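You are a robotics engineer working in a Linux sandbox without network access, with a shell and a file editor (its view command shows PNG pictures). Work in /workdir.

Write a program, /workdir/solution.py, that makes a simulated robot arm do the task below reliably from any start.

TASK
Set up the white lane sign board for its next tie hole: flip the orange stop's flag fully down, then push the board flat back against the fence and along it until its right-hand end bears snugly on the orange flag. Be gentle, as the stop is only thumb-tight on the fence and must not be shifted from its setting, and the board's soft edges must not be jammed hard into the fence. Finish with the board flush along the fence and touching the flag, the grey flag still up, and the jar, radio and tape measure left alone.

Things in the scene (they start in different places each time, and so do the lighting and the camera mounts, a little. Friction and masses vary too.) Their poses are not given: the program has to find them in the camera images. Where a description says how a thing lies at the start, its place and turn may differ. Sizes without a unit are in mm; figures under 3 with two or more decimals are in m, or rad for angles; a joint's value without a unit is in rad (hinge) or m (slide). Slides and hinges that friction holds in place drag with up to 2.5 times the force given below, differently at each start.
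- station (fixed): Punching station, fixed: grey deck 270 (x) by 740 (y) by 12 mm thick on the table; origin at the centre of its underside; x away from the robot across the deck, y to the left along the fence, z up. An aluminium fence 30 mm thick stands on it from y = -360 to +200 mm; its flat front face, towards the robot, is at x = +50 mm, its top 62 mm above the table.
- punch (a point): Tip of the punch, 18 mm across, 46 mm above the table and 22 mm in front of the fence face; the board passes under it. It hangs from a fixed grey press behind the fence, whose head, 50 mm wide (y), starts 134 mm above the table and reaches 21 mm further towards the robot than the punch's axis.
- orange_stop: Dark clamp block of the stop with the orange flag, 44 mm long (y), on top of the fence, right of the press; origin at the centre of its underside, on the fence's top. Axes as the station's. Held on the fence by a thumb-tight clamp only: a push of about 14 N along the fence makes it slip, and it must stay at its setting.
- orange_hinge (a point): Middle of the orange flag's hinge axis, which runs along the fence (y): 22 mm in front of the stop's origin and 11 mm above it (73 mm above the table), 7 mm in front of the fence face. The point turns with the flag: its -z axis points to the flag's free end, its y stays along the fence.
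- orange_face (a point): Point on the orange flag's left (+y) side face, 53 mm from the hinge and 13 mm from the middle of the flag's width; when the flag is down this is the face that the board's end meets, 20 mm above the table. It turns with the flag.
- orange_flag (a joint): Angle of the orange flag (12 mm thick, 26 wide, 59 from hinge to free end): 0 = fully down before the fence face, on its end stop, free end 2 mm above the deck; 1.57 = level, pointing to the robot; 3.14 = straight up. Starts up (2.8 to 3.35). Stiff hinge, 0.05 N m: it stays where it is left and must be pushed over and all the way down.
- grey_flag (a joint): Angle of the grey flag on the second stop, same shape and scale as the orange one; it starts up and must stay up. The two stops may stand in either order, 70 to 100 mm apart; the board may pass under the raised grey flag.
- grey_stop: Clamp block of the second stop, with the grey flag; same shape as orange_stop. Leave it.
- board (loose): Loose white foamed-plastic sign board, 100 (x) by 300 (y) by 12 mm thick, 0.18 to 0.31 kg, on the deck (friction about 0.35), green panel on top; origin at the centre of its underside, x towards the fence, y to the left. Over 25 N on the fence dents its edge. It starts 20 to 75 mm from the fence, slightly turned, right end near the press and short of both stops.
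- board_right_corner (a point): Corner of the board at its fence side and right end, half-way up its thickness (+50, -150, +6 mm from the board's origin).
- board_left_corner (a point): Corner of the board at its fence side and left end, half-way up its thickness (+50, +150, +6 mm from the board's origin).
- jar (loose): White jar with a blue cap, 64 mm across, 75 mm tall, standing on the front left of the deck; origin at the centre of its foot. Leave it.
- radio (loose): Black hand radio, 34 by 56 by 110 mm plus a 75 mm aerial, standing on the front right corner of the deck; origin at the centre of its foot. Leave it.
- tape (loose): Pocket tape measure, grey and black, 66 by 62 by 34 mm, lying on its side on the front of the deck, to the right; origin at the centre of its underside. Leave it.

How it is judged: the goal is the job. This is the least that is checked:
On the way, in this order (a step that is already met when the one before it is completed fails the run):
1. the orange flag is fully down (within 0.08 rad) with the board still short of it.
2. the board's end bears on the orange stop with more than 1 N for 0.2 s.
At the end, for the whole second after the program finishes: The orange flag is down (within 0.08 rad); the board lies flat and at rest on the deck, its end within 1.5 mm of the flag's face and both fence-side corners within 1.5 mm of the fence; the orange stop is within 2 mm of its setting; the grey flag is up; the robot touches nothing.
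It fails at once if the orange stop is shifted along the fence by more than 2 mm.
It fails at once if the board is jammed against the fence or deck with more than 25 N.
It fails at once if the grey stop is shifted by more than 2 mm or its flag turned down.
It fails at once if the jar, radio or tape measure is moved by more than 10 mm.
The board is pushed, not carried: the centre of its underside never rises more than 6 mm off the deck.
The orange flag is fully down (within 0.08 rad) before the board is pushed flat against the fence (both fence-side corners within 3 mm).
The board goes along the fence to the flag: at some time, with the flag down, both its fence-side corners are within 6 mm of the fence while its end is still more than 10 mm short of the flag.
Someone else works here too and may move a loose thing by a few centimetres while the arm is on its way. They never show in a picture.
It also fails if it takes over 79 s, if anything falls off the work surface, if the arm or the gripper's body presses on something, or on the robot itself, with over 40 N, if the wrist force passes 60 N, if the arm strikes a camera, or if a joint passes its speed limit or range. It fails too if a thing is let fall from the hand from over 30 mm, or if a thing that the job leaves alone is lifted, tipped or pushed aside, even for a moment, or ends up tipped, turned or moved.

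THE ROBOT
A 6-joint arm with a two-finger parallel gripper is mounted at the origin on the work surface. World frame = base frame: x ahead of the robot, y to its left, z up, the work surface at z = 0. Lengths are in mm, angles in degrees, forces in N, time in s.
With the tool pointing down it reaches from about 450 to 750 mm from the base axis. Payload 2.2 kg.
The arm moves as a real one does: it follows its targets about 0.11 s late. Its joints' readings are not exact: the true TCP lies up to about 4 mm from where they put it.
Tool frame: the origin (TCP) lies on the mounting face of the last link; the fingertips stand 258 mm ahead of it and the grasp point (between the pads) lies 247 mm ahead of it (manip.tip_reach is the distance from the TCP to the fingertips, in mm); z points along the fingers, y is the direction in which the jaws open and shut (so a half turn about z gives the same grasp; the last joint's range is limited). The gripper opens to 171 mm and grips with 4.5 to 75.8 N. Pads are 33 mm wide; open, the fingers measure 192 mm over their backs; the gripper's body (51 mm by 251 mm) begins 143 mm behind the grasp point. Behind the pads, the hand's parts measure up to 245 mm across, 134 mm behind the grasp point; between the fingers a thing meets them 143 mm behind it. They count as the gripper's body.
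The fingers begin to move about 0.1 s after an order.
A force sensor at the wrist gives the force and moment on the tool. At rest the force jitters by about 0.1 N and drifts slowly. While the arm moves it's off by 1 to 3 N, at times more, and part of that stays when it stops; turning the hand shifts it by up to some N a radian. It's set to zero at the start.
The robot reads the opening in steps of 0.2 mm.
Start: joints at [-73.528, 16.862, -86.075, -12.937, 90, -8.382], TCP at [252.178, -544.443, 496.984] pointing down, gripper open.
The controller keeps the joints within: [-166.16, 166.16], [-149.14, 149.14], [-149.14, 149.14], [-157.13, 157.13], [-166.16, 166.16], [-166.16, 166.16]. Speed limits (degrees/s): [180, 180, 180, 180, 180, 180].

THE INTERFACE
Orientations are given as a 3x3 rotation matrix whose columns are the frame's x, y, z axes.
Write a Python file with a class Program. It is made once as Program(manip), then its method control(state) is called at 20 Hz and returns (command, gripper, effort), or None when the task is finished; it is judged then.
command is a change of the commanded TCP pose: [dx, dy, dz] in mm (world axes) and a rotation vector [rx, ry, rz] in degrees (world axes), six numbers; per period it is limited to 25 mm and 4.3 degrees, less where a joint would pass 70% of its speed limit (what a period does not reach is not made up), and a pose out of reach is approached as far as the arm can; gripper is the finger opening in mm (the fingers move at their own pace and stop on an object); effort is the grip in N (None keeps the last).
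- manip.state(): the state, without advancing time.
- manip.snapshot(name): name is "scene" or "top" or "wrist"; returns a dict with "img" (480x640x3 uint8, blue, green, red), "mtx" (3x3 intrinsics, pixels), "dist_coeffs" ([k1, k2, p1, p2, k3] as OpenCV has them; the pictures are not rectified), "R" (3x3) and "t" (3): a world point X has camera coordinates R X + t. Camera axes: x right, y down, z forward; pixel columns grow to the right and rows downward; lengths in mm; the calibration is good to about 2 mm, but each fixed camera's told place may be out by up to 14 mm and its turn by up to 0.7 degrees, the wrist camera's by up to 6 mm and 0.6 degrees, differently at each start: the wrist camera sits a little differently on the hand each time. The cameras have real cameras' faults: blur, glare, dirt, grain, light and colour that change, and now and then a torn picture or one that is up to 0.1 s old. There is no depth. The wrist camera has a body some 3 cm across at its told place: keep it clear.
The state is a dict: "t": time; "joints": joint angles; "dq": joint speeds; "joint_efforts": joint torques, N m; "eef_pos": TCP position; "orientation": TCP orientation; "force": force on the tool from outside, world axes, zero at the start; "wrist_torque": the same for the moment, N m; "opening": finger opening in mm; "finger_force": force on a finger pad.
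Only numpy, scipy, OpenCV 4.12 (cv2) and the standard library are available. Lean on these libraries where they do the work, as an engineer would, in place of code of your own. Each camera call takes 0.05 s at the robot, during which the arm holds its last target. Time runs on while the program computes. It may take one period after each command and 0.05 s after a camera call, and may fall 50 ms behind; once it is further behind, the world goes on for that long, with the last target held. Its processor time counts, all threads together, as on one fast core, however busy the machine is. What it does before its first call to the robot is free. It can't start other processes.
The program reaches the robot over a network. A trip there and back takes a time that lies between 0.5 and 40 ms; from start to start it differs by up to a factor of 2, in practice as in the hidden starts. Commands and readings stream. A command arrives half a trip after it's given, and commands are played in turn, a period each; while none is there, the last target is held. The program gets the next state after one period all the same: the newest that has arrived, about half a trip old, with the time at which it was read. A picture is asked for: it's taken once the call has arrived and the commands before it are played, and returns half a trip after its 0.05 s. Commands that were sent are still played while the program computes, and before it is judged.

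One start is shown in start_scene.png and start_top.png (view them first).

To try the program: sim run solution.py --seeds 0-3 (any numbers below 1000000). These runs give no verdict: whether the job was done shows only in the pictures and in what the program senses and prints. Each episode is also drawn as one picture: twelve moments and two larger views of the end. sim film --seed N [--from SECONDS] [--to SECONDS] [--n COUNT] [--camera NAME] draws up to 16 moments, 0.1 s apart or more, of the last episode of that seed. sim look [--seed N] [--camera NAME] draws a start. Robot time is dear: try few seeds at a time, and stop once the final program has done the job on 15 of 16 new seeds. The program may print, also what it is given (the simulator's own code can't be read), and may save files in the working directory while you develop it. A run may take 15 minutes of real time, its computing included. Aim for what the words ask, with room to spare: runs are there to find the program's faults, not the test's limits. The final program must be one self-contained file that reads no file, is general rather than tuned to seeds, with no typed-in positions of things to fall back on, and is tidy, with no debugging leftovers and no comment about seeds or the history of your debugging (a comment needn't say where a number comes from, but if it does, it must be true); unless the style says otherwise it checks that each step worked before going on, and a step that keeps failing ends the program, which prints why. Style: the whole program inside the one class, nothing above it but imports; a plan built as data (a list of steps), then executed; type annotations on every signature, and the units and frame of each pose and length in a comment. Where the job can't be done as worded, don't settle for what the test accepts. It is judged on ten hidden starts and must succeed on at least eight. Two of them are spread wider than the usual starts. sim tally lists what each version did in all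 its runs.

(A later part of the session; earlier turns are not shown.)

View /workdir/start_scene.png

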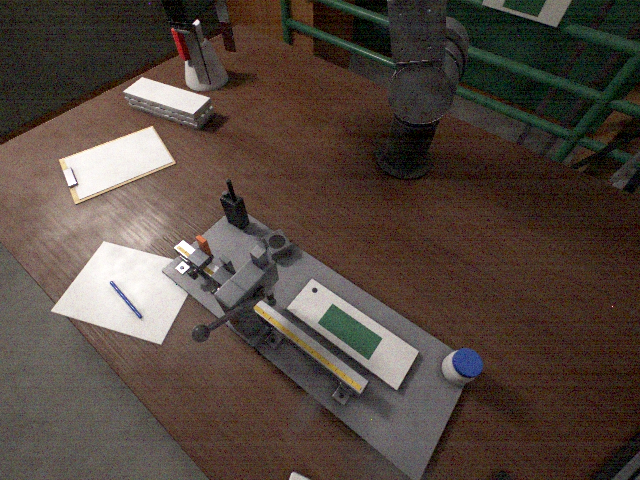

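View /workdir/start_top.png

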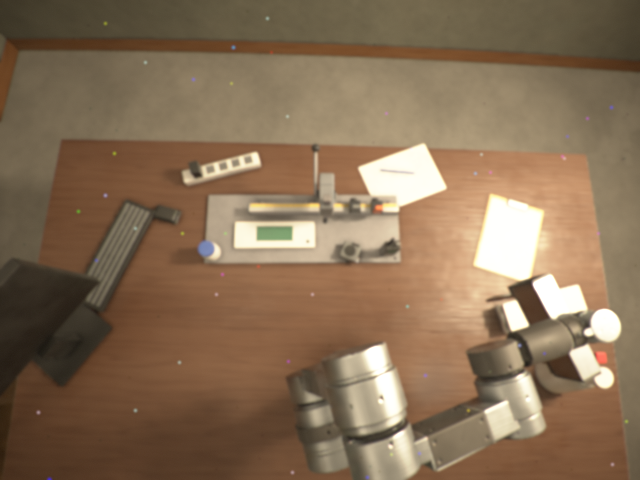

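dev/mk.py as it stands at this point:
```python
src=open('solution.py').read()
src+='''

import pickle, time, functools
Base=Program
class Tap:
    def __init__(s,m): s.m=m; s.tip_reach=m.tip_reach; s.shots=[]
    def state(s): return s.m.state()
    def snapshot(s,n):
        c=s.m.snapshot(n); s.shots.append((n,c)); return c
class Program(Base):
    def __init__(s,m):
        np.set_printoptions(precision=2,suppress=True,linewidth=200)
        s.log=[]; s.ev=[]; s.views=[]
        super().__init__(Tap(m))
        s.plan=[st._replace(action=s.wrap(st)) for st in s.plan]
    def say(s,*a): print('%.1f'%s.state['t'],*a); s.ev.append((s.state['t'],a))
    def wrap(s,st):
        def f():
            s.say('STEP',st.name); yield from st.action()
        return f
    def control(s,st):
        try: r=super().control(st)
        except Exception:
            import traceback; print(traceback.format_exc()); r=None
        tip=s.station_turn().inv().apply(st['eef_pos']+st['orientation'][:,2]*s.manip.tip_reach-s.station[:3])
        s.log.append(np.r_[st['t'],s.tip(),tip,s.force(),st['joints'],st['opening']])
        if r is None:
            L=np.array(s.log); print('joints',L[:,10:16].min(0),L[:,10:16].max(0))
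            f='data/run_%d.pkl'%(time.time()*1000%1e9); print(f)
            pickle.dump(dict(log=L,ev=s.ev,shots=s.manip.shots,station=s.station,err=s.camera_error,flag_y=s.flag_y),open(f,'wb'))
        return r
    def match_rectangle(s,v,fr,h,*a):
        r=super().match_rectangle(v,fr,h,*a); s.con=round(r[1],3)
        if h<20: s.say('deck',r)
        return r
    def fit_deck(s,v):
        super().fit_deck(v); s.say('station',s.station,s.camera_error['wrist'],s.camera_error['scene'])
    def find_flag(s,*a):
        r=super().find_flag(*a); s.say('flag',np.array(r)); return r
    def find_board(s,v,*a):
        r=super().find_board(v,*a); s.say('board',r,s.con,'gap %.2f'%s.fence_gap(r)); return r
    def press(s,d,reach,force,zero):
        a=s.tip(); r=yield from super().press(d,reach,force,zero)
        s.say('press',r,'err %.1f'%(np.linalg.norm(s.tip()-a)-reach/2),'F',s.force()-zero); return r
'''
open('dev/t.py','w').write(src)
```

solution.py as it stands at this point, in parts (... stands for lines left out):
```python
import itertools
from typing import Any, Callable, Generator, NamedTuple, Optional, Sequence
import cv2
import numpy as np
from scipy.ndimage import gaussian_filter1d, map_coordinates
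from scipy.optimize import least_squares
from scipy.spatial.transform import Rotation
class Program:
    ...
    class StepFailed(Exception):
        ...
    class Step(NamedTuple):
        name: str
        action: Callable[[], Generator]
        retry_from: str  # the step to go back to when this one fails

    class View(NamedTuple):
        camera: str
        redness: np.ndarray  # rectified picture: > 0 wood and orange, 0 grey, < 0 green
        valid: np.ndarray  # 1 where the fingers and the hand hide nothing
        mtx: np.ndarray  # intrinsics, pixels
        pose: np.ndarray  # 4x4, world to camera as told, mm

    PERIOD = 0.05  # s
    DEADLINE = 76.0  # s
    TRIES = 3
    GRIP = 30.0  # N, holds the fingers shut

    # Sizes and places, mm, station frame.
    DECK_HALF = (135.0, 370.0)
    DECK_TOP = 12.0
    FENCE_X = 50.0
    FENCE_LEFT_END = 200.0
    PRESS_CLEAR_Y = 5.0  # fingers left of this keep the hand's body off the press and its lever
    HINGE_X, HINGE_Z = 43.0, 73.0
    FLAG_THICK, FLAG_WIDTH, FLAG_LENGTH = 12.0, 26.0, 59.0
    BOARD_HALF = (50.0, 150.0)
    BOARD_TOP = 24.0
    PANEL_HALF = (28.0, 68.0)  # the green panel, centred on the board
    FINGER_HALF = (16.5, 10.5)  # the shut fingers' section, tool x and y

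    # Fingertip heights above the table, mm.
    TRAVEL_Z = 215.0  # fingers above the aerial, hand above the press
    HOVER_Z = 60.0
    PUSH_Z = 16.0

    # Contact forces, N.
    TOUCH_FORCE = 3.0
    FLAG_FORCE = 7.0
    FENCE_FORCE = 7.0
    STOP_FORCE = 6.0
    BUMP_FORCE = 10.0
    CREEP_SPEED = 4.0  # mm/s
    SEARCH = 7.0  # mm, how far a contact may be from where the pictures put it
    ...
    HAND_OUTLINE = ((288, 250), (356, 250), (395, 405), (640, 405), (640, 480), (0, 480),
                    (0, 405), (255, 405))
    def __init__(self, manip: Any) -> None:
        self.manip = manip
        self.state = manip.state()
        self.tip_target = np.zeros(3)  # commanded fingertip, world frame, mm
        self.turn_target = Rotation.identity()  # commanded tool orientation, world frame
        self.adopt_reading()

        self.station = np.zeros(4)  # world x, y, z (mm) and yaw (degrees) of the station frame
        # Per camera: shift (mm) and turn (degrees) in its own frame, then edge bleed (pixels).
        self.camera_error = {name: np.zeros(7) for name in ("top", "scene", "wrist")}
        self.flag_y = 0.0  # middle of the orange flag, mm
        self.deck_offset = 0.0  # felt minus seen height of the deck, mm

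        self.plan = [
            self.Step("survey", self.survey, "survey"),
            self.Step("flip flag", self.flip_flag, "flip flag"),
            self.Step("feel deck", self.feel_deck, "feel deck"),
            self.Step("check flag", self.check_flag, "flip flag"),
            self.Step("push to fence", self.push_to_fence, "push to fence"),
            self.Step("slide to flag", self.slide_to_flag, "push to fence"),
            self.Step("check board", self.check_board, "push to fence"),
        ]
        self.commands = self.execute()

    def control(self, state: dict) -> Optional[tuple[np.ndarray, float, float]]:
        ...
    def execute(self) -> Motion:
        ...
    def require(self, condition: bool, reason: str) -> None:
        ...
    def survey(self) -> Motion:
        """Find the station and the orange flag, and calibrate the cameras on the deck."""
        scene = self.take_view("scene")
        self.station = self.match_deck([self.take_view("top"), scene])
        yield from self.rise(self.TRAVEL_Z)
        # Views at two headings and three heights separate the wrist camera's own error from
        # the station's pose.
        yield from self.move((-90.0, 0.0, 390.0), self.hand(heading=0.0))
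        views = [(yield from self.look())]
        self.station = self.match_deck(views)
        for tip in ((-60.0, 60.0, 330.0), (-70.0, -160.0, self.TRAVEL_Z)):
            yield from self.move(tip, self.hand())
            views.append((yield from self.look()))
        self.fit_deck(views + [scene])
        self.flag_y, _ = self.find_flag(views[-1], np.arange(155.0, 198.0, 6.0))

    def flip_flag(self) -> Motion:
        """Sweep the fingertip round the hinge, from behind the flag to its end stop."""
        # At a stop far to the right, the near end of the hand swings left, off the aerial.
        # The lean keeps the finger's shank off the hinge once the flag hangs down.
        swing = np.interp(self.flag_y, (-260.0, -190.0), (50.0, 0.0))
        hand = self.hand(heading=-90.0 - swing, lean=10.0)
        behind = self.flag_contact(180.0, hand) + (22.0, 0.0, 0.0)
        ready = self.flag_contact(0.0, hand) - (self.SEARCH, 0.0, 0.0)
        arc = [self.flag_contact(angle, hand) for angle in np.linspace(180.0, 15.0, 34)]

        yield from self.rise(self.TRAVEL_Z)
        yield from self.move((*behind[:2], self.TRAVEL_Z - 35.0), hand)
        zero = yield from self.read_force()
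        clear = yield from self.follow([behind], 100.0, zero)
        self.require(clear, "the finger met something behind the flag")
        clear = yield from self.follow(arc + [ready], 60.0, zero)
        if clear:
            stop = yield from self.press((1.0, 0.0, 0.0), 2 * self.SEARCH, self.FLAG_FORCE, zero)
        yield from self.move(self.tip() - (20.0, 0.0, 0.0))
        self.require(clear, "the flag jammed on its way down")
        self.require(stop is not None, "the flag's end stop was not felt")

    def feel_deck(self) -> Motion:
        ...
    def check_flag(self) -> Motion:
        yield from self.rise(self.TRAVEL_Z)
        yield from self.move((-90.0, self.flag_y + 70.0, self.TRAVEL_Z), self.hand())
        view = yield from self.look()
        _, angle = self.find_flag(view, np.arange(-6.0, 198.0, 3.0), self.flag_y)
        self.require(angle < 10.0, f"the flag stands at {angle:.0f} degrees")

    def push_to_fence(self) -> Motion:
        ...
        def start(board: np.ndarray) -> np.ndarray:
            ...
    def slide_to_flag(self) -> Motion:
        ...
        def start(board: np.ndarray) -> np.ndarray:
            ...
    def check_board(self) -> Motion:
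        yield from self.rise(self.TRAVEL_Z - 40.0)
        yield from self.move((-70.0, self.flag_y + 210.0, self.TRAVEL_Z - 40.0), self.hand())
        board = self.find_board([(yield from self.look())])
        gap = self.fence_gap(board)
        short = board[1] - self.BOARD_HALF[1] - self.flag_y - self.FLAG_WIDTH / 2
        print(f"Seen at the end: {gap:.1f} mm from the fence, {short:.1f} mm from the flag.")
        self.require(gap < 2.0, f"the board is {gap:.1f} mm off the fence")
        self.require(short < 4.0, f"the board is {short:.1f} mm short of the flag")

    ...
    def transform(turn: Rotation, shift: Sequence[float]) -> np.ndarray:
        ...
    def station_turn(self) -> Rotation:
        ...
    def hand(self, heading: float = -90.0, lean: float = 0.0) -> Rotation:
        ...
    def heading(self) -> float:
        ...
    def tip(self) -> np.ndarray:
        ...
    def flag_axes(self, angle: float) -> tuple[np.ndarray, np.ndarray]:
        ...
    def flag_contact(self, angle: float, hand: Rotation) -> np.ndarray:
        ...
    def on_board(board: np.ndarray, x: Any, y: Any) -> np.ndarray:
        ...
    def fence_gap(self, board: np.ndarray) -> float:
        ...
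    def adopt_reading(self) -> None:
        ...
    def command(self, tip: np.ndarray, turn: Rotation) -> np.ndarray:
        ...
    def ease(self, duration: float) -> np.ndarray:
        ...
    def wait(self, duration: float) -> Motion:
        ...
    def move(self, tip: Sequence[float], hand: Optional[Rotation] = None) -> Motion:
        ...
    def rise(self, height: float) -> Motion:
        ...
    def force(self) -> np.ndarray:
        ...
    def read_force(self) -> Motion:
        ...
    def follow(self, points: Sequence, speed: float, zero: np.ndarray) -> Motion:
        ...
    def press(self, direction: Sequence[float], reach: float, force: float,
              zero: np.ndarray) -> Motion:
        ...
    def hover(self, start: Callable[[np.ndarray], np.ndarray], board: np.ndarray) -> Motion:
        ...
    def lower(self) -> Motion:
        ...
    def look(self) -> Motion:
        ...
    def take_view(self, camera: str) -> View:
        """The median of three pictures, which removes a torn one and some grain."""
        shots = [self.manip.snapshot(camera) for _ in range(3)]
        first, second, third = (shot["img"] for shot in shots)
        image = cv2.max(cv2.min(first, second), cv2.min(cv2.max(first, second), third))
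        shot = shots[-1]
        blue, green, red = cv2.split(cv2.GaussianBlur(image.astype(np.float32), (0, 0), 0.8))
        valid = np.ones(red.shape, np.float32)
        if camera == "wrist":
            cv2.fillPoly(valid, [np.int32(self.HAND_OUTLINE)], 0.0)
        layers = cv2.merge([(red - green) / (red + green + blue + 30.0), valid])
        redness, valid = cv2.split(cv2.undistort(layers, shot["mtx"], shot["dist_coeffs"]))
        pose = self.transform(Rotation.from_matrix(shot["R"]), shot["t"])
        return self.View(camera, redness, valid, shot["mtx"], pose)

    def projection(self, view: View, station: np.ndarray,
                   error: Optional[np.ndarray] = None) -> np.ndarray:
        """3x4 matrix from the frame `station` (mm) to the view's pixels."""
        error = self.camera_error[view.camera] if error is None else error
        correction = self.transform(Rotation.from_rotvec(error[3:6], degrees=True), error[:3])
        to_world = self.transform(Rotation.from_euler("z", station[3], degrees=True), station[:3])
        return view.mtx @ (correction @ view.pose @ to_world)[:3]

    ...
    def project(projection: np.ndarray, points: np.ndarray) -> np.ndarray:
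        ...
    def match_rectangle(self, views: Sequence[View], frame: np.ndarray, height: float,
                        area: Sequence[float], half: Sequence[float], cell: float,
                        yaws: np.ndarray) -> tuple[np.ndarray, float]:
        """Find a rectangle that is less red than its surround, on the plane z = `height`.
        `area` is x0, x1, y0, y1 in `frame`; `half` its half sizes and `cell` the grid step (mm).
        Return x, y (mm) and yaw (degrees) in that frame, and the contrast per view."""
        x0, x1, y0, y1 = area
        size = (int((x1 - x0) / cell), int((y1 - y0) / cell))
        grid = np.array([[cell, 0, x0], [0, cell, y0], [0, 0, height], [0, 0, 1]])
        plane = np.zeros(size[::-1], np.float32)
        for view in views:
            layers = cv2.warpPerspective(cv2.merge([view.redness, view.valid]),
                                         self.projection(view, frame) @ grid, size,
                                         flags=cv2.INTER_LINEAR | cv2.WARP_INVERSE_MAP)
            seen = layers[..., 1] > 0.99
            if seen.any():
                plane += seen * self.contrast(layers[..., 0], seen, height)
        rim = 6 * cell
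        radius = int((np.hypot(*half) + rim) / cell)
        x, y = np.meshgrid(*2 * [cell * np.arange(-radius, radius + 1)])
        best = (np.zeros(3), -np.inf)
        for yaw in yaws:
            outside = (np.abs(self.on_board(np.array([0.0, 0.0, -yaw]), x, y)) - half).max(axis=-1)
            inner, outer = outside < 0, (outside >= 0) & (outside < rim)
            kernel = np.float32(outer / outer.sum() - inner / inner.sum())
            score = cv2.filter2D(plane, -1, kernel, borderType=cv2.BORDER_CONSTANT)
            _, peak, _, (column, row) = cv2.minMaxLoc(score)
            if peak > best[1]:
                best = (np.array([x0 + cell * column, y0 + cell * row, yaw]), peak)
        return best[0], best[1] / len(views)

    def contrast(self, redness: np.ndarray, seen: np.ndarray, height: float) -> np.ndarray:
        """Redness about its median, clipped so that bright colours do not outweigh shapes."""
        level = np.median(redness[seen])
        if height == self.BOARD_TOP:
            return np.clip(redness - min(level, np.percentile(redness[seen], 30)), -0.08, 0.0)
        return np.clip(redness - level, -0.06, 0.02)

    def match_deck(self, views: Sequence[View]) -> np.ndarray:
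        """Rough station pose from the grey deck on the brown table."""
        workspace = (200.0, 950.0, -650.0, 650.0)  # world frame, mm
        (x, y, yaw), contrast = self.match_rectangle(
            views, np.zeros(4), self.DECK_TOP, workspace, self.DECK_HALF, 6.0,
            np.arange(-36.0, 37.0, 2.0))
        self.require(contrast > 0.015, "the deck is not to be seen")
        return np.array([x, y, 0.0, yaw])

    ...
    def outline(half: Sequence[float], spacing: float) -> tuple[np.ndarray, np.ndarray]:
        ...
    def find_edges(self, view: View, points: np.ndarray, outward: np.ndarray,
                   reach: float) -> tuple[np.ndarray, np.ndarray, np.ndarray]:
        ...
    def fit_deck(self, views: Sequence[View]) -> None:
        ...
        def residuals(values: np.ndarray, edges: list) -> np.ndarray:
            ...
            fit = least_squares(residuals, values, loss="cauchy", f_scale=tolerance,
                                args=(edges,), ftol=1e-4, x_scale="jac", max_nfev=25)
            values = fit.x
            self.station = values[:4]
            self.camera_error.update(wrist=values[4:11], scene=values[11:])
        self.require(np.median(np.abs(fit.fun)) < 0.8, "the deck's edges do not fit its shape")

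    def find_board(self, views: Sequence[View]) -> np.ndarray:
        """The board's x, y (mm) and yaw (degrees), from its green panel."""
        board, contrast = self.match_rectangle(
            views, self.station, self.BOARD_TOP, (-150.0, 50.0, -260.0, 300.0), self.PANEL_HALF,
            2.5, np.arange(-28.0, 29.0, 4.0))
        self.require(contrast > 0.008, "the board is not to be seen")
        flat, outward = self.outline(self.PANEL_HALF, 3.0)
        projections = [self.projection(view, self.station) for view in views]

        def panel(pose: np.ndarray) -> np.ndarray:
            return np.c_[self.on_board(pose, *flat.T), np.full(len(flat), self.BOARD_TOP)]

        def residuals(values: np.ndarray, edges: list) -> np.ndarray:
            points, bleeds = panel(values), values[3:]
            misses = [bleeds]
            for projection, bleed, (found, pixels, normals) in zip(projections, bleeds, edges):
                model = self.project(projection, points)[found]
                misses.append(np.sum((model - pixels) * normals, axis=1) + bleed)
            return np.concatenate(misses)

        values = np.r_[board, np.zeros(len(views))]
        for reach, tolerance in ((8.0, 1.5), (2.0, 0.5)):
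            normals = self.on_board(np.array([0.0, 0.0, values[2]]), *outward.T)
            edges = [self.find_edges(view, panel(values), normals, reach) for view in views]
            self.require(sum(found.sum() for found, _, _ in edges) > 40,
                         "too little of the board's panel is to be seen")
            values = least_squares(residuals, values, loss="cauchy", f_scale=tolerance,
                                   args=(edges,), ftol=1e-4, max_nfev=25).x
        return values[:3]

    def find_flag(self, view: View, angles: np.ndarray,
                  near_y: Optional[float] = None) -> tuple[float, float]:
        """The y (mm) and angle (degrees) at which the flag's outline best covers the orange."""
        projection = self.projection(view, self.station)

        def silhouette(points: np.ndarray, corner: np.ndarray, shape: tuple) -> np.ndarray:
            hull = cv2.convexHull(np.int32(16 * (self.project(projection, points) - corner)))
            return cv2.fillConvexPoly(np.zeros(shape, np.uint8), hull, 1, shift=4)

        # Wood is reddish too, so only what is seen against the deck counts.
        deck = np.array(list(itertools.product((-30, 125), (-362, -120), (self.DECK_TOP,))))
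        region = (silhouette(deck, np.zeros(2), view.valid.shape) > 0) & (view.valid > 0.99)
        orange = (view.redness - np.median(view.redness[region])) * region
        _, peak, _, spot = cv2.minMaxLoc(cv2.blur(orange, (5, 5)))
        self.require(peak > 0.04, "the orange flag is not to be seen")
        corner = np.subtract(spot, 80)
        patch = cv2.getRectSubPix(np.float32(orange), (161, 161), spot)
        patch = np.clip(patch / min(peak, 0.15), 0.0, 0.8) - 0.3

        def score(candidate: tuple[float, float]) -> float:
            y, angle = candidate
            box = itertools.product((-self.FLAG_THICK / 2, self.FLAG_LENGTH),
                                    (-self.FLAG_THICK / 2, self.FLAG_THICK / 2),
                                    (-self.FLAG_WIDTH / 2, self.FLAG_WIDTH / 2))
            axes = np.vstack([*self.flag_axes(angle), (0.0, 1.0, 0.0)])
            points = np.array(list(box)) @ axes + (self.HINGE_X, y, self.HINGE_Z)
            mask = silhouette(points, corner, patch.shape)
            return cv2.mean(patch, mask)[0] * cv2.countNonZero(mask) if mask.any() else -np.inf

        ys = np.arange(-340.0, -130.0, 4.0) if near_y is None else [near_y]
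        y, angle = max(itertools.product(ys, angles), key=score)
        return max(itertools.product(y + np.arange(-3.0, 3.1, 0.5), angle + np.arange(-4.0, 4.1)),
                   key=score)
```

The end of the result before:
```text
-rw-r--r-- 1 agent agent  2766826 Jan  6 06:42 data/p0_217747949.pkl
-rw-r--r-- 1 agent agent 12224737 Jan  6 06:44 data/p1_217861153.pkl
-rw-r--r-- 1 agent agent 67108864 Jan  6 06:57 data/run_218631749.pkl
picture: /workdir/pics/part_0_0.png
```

```bash
cd /workdir; cat > dev/off.py <<'E'
import sys;sys.path.insert(0,'.')
import pickle,glob,numpy as np,cv2
from solution import Program
log,pics=pickle.load(open(glob.glob('data/p1_*')[0],'rb'))
class M:
    tip_reach=258.5
    def state(s): return pics[0][2]
    def snapshot(s,n): return s.c
m=M();P=Program(m)
def V(i): m.c=pics[i][1];return P.take_view(pics[i][0])
P.station=np.array([605,5,0,-6.]);vs=[V(i) for i in (3,7,9,1)];P.fit_deck(vs);print(P.station,P.camera_error)
print(P.find_flag(vs[2],np.arange(155,198,6.)))
cv2.imwrite('pics/show.png',np.hstack([np.clip(128+600*v.redness,0,255).astype('u1') for v in vs[1:3]]))
E
python3 dev/off.py; sim look --seed 13
```

View /workdir/pics/show.png

View /workdir/pics/part_0_0.png

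```text
[ 6.07988957e+02 -4.33939217e-01 -7.35398795e-02 -6.22293287e+00] {'top': array([0., 0., 0., 0., 0., 0., 0.]), 'scene': array([ 1.96425167e+00, -5.55666515e+00, -6.91266161e+00,  3.10489832e-03,
        1.97750972e-01, -6.66618759e-01,  1.93034774e-01]), 'wrist': array([-1.50615478,  5.09150923,  1.15987995, -0.0637433 ,  0.12494788,
       -1.60492428,  0.93368174])}
(np.float64(-161.5), np.float64(159.0))
picture: /workdir/pics/look_21.png
```

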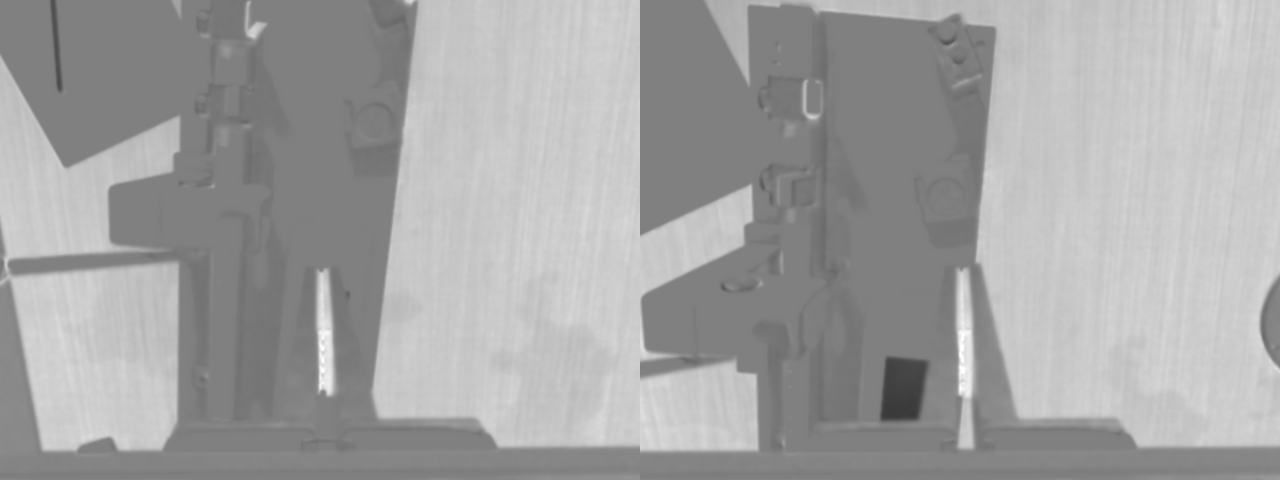

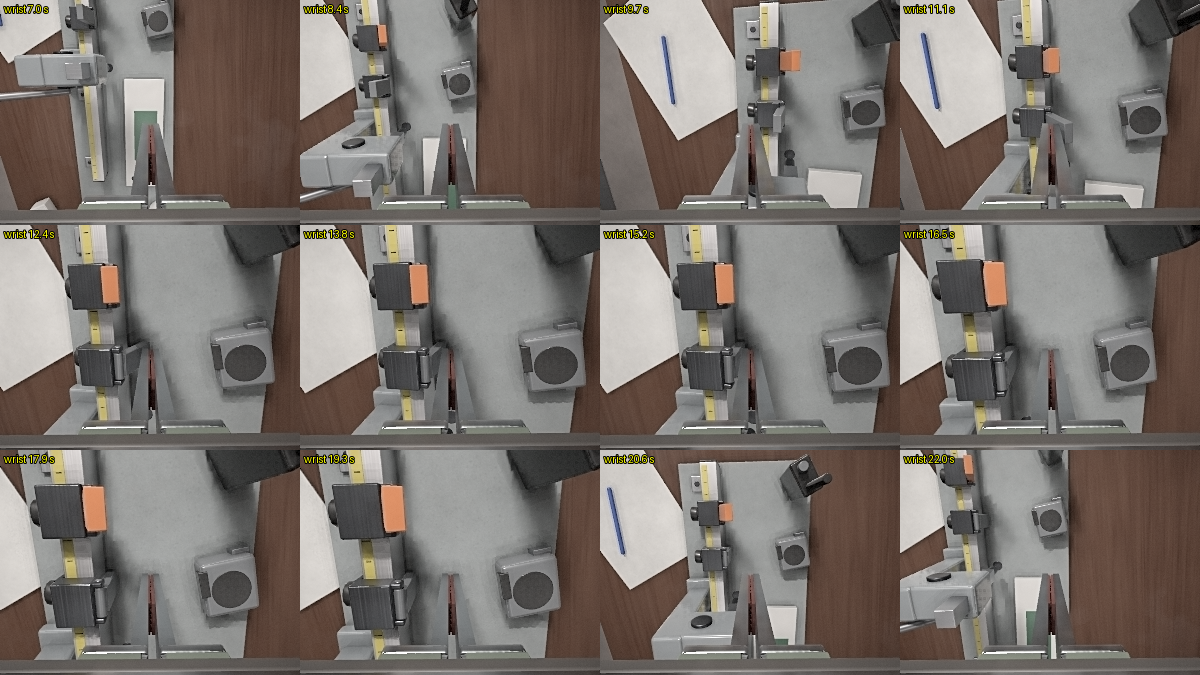

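```bash
cd /workdir; python3 - <<'E'
import cv2,numpy as np,pickle,glob
f=lambda p,x,y:cv2.resize(cv2.imread(p)[y:y+200,x:x+200],None,fx=3.2,fy=3.2,interpolation=cv2.INTER_CUBIC)
cv2.imwrite('pics/show.png',np.hstack([f('pics/look_21.png',250,220),f('start_scene.png',250,230),f('pics/look_3.png',240,210)]))
log,pics=pickle.load(open(glob.glob('data/p1_*')[0],'rb'))
print(pics[9][1]['img'][98,160:186:2], pics[9][1]['img'][250:290:10,150])
E
```

View /workdir/pics/show.png

```text
[[139 133 128]
 [128 124 128]
 [113 123 155]
 [140 187 243]
 [182 255 255]
 [172 255 255]
 [171 255 255]
 [172 255 255]
 [170 255 255]
 [175 255 255]
 [186 255 255]
 [156 194 211]
 [160 166 164]] [[194 255 255]
 [186 255 255]
 [187 255 255]
 [255 255 255]]
```

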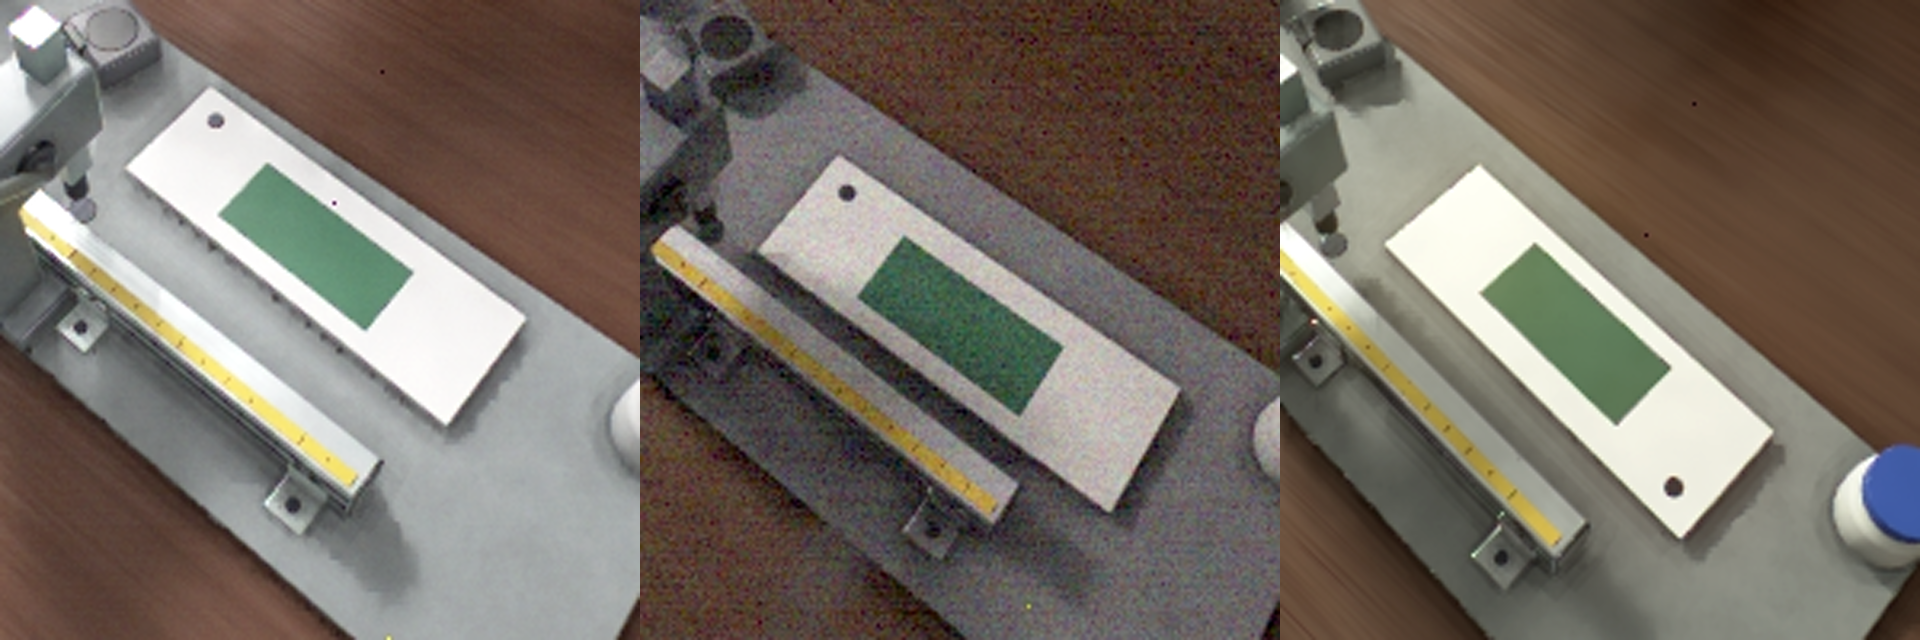

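```bash
cd /workdir; python3 - <<'E'
s=open('solution.py').read()
def rep(a,b):
    global s
    assert s.count(a)==1,a
    s=s.replace(a,b)
def between(a,b,new):
    global s
    i=s.index(a); j=s.index(b,i) if b else len(s); s=s[:i]+new+s[j:]
rep('''        redness: np.ndarray  # rectified picture: > 0 wood and orange, 0 grey, < 0 green
''','''        brightness: np.ndarray  # this and the next three layers are rectified pictures
        redness: np.ndarray  # > 0 wood and orange, 0 grey, < 0 green
        warmth: np.ndarray  # > 0 wood, orange and yellow (overexposed orange turns yellow)
''')
rep('''    PANEL_HALF = (28.0, 68.0)  # the green panel, centred on the board
''','''    PANEL_HALF = (28.0, 68.0)  # the green panel
    PANEL_X = -5.0  # its centre in the board's frame, with the tie hole at the back left
    HOLE = (28.0, 125.0)  # the tie hole in the board's frame, lying that same way round
    SCALE_X = (64.0, 81.0)  # the yellow scale on top of the fence, with a margin
''')
rep("    FENCE_X = 50.0\n","    FENCE_X, FENCE_TOP = 50.0, 62.0\n")
rep("TRAVEL_Z = 215.0","TRAVEL_Z = 225.0")
rep('''        self.deck_offset = 0.0 ''','''        self.panel_x = 0.0  # the panel's centre in the board's frame as the board lies, mm
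        self.deck_offset = 0.0 ''')
between("        for tip in ((-60.0","    def flip_flag",'''        for tip, heading in (((-110.0, 170.0, 280.0), 0.0), ((-130.0, -130.0, 280.0), 0.0),
                             ((-90.0, -160.0, self.TRAVEL_Z), -90.0)):
            yield from self.move(tip, self.hand(heading))
            views.append((yield from self.look()))
        self.fit_deck(views + [scene])
        self.flag_y, _ = self.find_flag(views + [scene], np.arange(-330.0, -140.0, 5.0),
                                        np.arange(156.0, 197.0, 8.0))
        self.panel_x = self.find_panel_offset([views[1], self.take_view("scene")])

''')
between("        yield from self.move((-90.0, self.flag_y + 70.0","        self.require(angle",'''        yield from self.move((-100.0, self.flag_y + 40.0, self.TRAVEL_Z), self.hand())
        view = yield from self.look()
        _, angle = self.find_flag([view], [self.flag_y], np.arange(0.0, 197.0, 8.0))
''')
rep("self.move((-70.0, self.flag_y + 210.0","self.move((-90.0, self.flag_y + 210.0")
between("        layers = cv2.merge([(red","    def projection",'''        total = red + green + blue + 30.0
        layers = cv2.merge([total, (red - green) / total, (red - blue) / total, valid])
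        layers = cv2.split(cv2.undistort(layers, shot["mtx"], shot["dist_coeffs"]))
        pose = self.transform(Rotation.from_matrix(shot["R"]), shot["t"])
        return self.View(camera, *layers, shot["mtx"], pose)

''')
rep("plane += seen * self.contrast(layers[..., 0], seen, height)","plane += seen * np.clip(layers[..., 0] - np.median(layers[seen, 0]), -0.07, 0.02)")
between("    def contrast(","    def match_deck","")
rep('''    def find_board(self, views: Sequence[View]) -> np.ndarray:
        """The board's x, y (mm) and yaw (degrees), from its green panel."""
        board, contrast''','''    def find_panel(self, views: Sequence[View]) -> np.ndarray:
        """The green panel's x, y (mm) and yaw (degrees)."""
        rough, contrast''')
rep("values = np.r_[board, np.zeros","values = np.r_[rough, np.zeros")
between("    def find_flag",None,'''    def find_panel_offset(self, views: Sequence[View]) -> float:
        """The panel's x in the board's frame (mm). The board lies either way round, and the
        dark tie hole tells which."""
        panel = self.find_panel(views)
        ring = np.array([(0.0, 0.0), (11.0, 0.0), (-11.0, 0.0), (0.0, 11.0), (0.0, -11.0)])
        darkness = {1.0: 0.0, -1.0: 0.0}
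        for side, view in itertools.product(darkness, views):
            spots = side * (ring + self.HOLE - (self.PANEL_X, 0.0))
            points = np.c_[self.on_board(panel, *spots.T), np.full(len(ring), self.BOARD_TOP)]
            pixels = self.project(self.projection(view, self.station), points)
            levels = map_coordinates(view.brightness, pixels.T[::-1], order=1, cval=1.0)
            darkness[side] += 1.0 - levels[0] / np.median(levels[1:])
        self.require(abs(darkness[1.0] - darkness[-1.0]) > 0.1, "the tie hole is not to be seen")
        return self.PANEL_X * max(darkness, key=darkness.get)

    def find_board(self, views: Sequence[View]) -> np.ndarray:
        """The board's x, y (mm) and yaw (degrees)."""
        panel = self.find_panel(views)
        return np.r_[self.on_board(panel, -self.panel_x, 0.0), panel[2]]

    def silhouette(self, projection: np.ndarray, points: np.ndarray,
                   shape: Sequence[int]) -> np.ndarray:
        """Mask of the convex hull of `points` (mm) in a picture of the given shape."""
        hull = cv2.convexHull(np.int32(16 * self.project(projection, points)))
        return cv2.fillConvexPoly(np.zeros(shape, np.uint8), hull, 1, shift=4) > 0

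    def orange_evidence(self, view: View) -> np.ndarray:
        """Per pixel, from -0.5 (not the orange flag) through 0 (cannot tell) to 1 (it is)."""
        projection, shape = self.projection(view, self.station), view.valid.shape
        deck = list(itertools.product((-60.0, 125.0), (-360.0, -120.0), (self.DECK_TOP,)))
        scale = list(itertools.product(self.SCALE_X, (-365.0, 0.0), (self.FENCE_TOP,)))
        # The wood is warm too, so only what is seen against the deck counts.
        on_deck = self.silhouette(projection, deck, shape) & (view.valid > 0.99)
        if not on_deck.any():
            return np.zeros(shape, np.float32)
        warm = (view.warmth - np.median(view.warmth[on_deck])) / 0.06 - 1.0
        red = (view.redness - np.median(view.redness[on_deck])) / 0.06 - 1.0
        on_scale = self.silhouette(projection, scale, shape)
        return on_deck * np.where(on_scale, np.clip(red, 0.0, 1.0), np.clip(warm, -0.5, 1.0))

    def find_flag(self, views: Sequence[View], ys: Sequence[float],
                  angles: Sequence[float]) -> tuple[float, float]:
        """The y (mm) and angle (degrees), near the given ones, at which the flag's outline
        covers the most orange."""
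        thick, width = self.FLAG_THICK / 2, self.FLAG_WIDTH / 2
        box = np.array(list(itertools.product((-thick, self.FLAG_LENGTH), (-thick, thick),
                                              (-width, width))))
        pictures = [(self.projection(view, self.station), self.orange_evidence(view))
                    for view in views]

        def cover(candidate: tuple[float, float]) -> tuple[float, float]:
            """Evidence summed inside the outline, and the outline's area (pixels)."""
            y, angle = candidate
            axes = np.vstack([*self.flag_axes(angle), (0.0, 1.0, 0.0)])
            points = box @ axes + (self.HINGE_X, y, self.HINGE_Z)
            total, area = 0.0, 0.0
            for projection, evidence in pictures:
                pixels = np.float32(self.project(projection, points))
                left, top, across, down = cv2.boundingRect(pixels)
                left, top = max(left, 0), max(top, 0)
                patch = evidence[top:top + down + 1, left:left + across + 1]
                if patch.size:
                    shift = np.array([[1, 0, -left], [0, 1, -top], [0, 0, 1]])
                    inside = patch[self.silhouette(shift @ projection, points, patch.shape)]
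                    total, area = total + inside.sum(), area + np.count_nonzero(inside)
            return total, area

        y, angle = max(itertools.product(ys, angles), key=cover)
        best = max(itertools.product(y + np.arange(-4.0, 4.1), angle + np.arange(-6.0, 6.1, 2.0)),
                   key=cover)
        total, area = cover(best)
        self.require(total > max(60.0, 0.15 * area), "the orange flag is not to be seen")
        return best
''')
open('solution.py','w').write(s)
m=open('dev/mk.py').read()
m=m.replace("shots=s.manip.shots,","shots=s.pack(),")
m=m.replace("    def say(",'''    def pack(s):
        S=s.manip.shots; out=[]
        for i in range(0,len(S)-2,3):
            a,b,c=(S[i+k][1]['img'] for k in range(3)); d=dict(S[i+2][1]); d['img']=cv2.imencode('.png',cv2.max(cv2.min(a,b),cv2.min(cv2.max(a,b),c)),[cv2.IMWRITE_PNG_COMPRESSION,1])[1]; out.append((S[i][0],d))
        return out
    def find_panel_offset(s,v):
        r=super().find_panel_offset(v); s.say('panel_x',r); return r
    def say(''')
open('dev/mk.py','w').write(m)
o=open('dev/off.py').read()
o=o.replace("print(P.find_flag(vs[2],np.arange(155,198,6.)))","import time;t=time.time();print(P.find_flag(vs+[V(6)],np.arange(-330,-140,5.),np.arange(156,198,8.)),time.time()-t,P.find_panel_offset([vs[0],vs[3]]))").replace("128+600*v.redness","128+120*P.orange_evidence(v)").replace("vs[1:3]","[vs[0],vs[2],vs[3]]")
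open('dev/off.py','w').write(o)
E
python3 dev/off.py
```

View /workdir/pics/show.png

```text
[ 6.07988957e+02 -4.33939217e-01 -7.35398795e-02 -6.22293287e+00] {'top': array([0., 0., 0., 0., 0., 0., 0.]), 'scene': array([ 1.96425167e+00, -5.55666515e+00, -6.91266161e+00,  3.10489832e-03,
        1.97750972e-01, -6.66618759e-01,  1.93034774e-01]), 'wrist': array([-1.50615478,  5.09150923,  1.15987995, -0.0637433 ,  0.12494788,
       -1.60492428,  0.93368174])}
(np.float64(-269.0), np.float64(166.0)) 0.16347336769104004 -5.0
```

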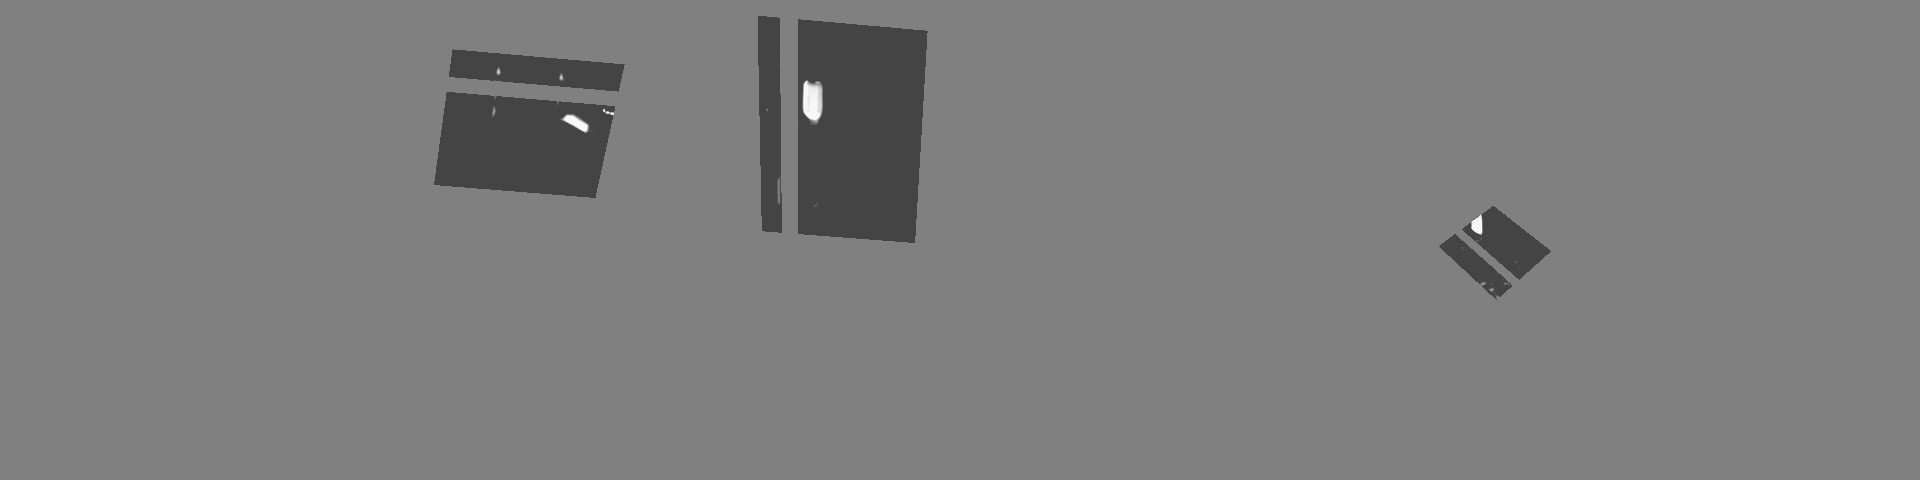

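```bash
cd /workdir; python3 - <<'E'
s=open('solution.py').read()
i=s.index("        for tip, heading in ((("); j=s.index("    def flip_flag")
s=s[:i]+'''        yield from self.move((-110.0, 170.0, 280.0), self.hand(heading=0.0))
        views.append((yield from self.look()))
        board_views = [views[-1], self.take_view("scene")]
        for tip, heading in (((-130.0, -130.0, 280.0), 0.0), ((-90.0, -160.0, 225.0), -90.0)):
            yield from self.move(tip, self.hand(heading))
            views.append((yield from self.look()))
        self.fit_deck(views + [scene])
        self.flag_y, _ = self.find_flag(views + [scene], np.arange(-330.0, -140.0, 5.0),
                                        np.arange(156.0, 197.0, 8.0))
        self.panel_x = self.find_panel_offset(board_views)

'''+s[j:]
open('solution.py','w').write(s)
E
python3 dev/mk.py; sim run dev/t.py --seeds 0-1
```

```text
seed 0: ran (55.96 s, 2.09 s of it while the program computed)
  peaks (forces smoothed over 0.04 s; joint_speed as a share of its limit): {'wrist_N': 9.52, 'joint_speed': 0.42}
  printed:
    0.0 STEP survey
    0.0 deck (array([602.,   4.,  -6.]), 0.05672093853354454)
    3.5 deck (array([602.,  28.,  -6.]), 0.05641520768404007)
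    9.6 station [604.11  -2.08   0.06  -5.98] [-4.54  0.65  0.98 -0.11  0.11 -1.35  1.12] [ -1.94  -3.18 -10.47  -0.05   0.42  -0.52   0.08]
    9.6 flag [-262.  166.]
    9.6 panel_x -5.0
    9.6 STEP flip flag
    18.5 press [  23.32 -265.47   31.  ] err 5.4 F [-8.28  1.44  1.25]
    18.8 STEP feel deck
    24.2 press [  -5.   -262.      9.56] err 2.4 F [-1.82  1.21  5.58]
    24.2 STEP check flag
    26.3 flag [-265.    2.]
    26.3 STEP push to fence
    27.1 board [-53.74  94.51  -1.93] 0.035 gap 58.82
    29.6 board [-55.96 102.    -1.9 ] 0.062 gap 60.95
    30.9 board [-55.05 102.15  -1.9 ] 0.062 gap 60.05
    37.9 press [-56.48 104.42  13.56] err 4.0 F [-8.21 -1.26  4.53]
    38.6 STEP slide to flag
    39.2 board [  0.46 103.41   0.  ] 0.063 gap -0.45
    40.6 board [  0.44 101.96   1.02] 0.046 gap 2.25
    41.9 board [  0.27 101.97   1.04] 0.046 gap 2.45
    51.3 press [-19.87  61.53  13.56] err 6.0 F [-0.9  6.1  0.3]
    52.4 STEP check board
    54.1 board [   1.53 -100.77   -0.04] 0.065 gap -1.42
    Seen at the end: -1.4 mm from the fence, -1.8 mm from the flag.
    Done: the flag is down and the board is flush and against it.
    joints [ -73.53  -10.95 -126.82  -66.83   89.77  -15.59] [ 17.11  48.03 -73.53  14.59  94.86 115.55]
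    data/run_218928317.pkl
seed 1: ran (72.38 s, 2.34 s of it while the program computed)
  peaks (forces smoothed over 0.04 s; joint_speed as a share of its limit): {'wrist_N': 8.62, 'joint_speed': 0.48}
  printed:
    0.0 STEP survey
    0.0 deck (array([440., 124.,   4.]), 0.04132929444313049)
    3.3 deck (array([440., 112.,   6.]), 0.02906237170100212)
    9.2 station [442.22  99.65  -0.42   4.55] [-10.93  -1.09   3.18  -0.18   0.37  -1.39   1.57] [ 6.55 10.6  -0.35 -0.42 -0.44 -0.72  0.06]
    9.2 flag [-280.  192.]
    9.2 panel_x -5.0
    9.2 STEP flip flag
    18.4 press [  24.65 -283.47   31.  ] err 6.7 F [-7.98  1.75  2.69]
    18.7 STEP feel deck
    22.8 press [  -5.   -280.     10.97] err 1.0 F [-3.2   2.46  7.27]
    22.8 STEP check flag
    24.8 flag [-281.  142.]
    Step 'check flag' failed: the flag stands at 142 degrees.
    24.8 STEP flip flag
    33.7 press [  24.37 -283.47   31.  ] err 6.5 F [-7.48  1.46  4.36]
    34.0 STEP feel deck
    38.0 press [  -5.   -280.     10.05] err 1.9 F [-2.78  2.02  6.47]
    38.0 STEP check flag
    40.0 flag [-281.  142.]
    Step 'check flag' failed: the flag stands at 142 degrees.
    40.0 STEP flip flag
    48.9 press [  24.42 -283.47   31.  ] err 6.5 F [-7.29  1.52  3.67]
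    49.2 STEP feel deck
    53.5 press [  -5.   -280.     10.02] err 2.0 F [-3.05  2.46  7.24]
    53.5 STEP check flag
    55.5 flag [-276.    2.]
    55.5 STEP push to fence
    56.3 board [-47.05  65.35  -2.88] 0.027 gap 54.64
    58.6 board [-47.72  73.55  -2.62] 0.055 gap 54.62
    59.7 board [-47.57  73.4   -2.65] 0.055 gap 54.57
    60.8 board [-47.68  73.42  -2.61] 0.055 gap 54.55
    Step 'push to fence' failed: the board does not stay in one place.
    60.8 STEP push to fence
    61.8 board [-47.67  73.35  -2.61] 0.055 gap 54.55
    62.6 board [-47.73  73.42  -2.6 ] 0.055 gap 54.58
    63.7 board [-47.64  73.48  -2.62] 0.055 gap 54.55
    64.9 board [-47.61  73.39  -2.65] 0.055 gap 54.59
    Step 'push to fence' failed: the board does not stay in one place.
    64.9 STEP push to fence
    66.0 board [-47.64  73.35  -2.64] 0.055 gap 54.60
    67.0 board [-47.62  73.35  -2.61] 0.055 gap 54.51
    68.2 board [-47.68  73.39  -2.59] 0.055 gap 54.52
    69.3 board [-47.68  73.39  -2.58] 0.055 gap 54.47
    Step 'push to fence' failed: the board does not stay in one place.
    Stopped: 'push to fence' failed 3 times.
    joints [ -73.53  -38.92 -149.09  -83.4    89.79  -27.01] [ 28.53  31.14 -86.66  20.69  96.45 107.2 ]
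    data/run_218973241.pkl
seed 0 drawn, picture: /workdir/pics/film_5_0.png
seed 1 drawn, picture: /workdir/pics/film_5_1.png
2 run
```

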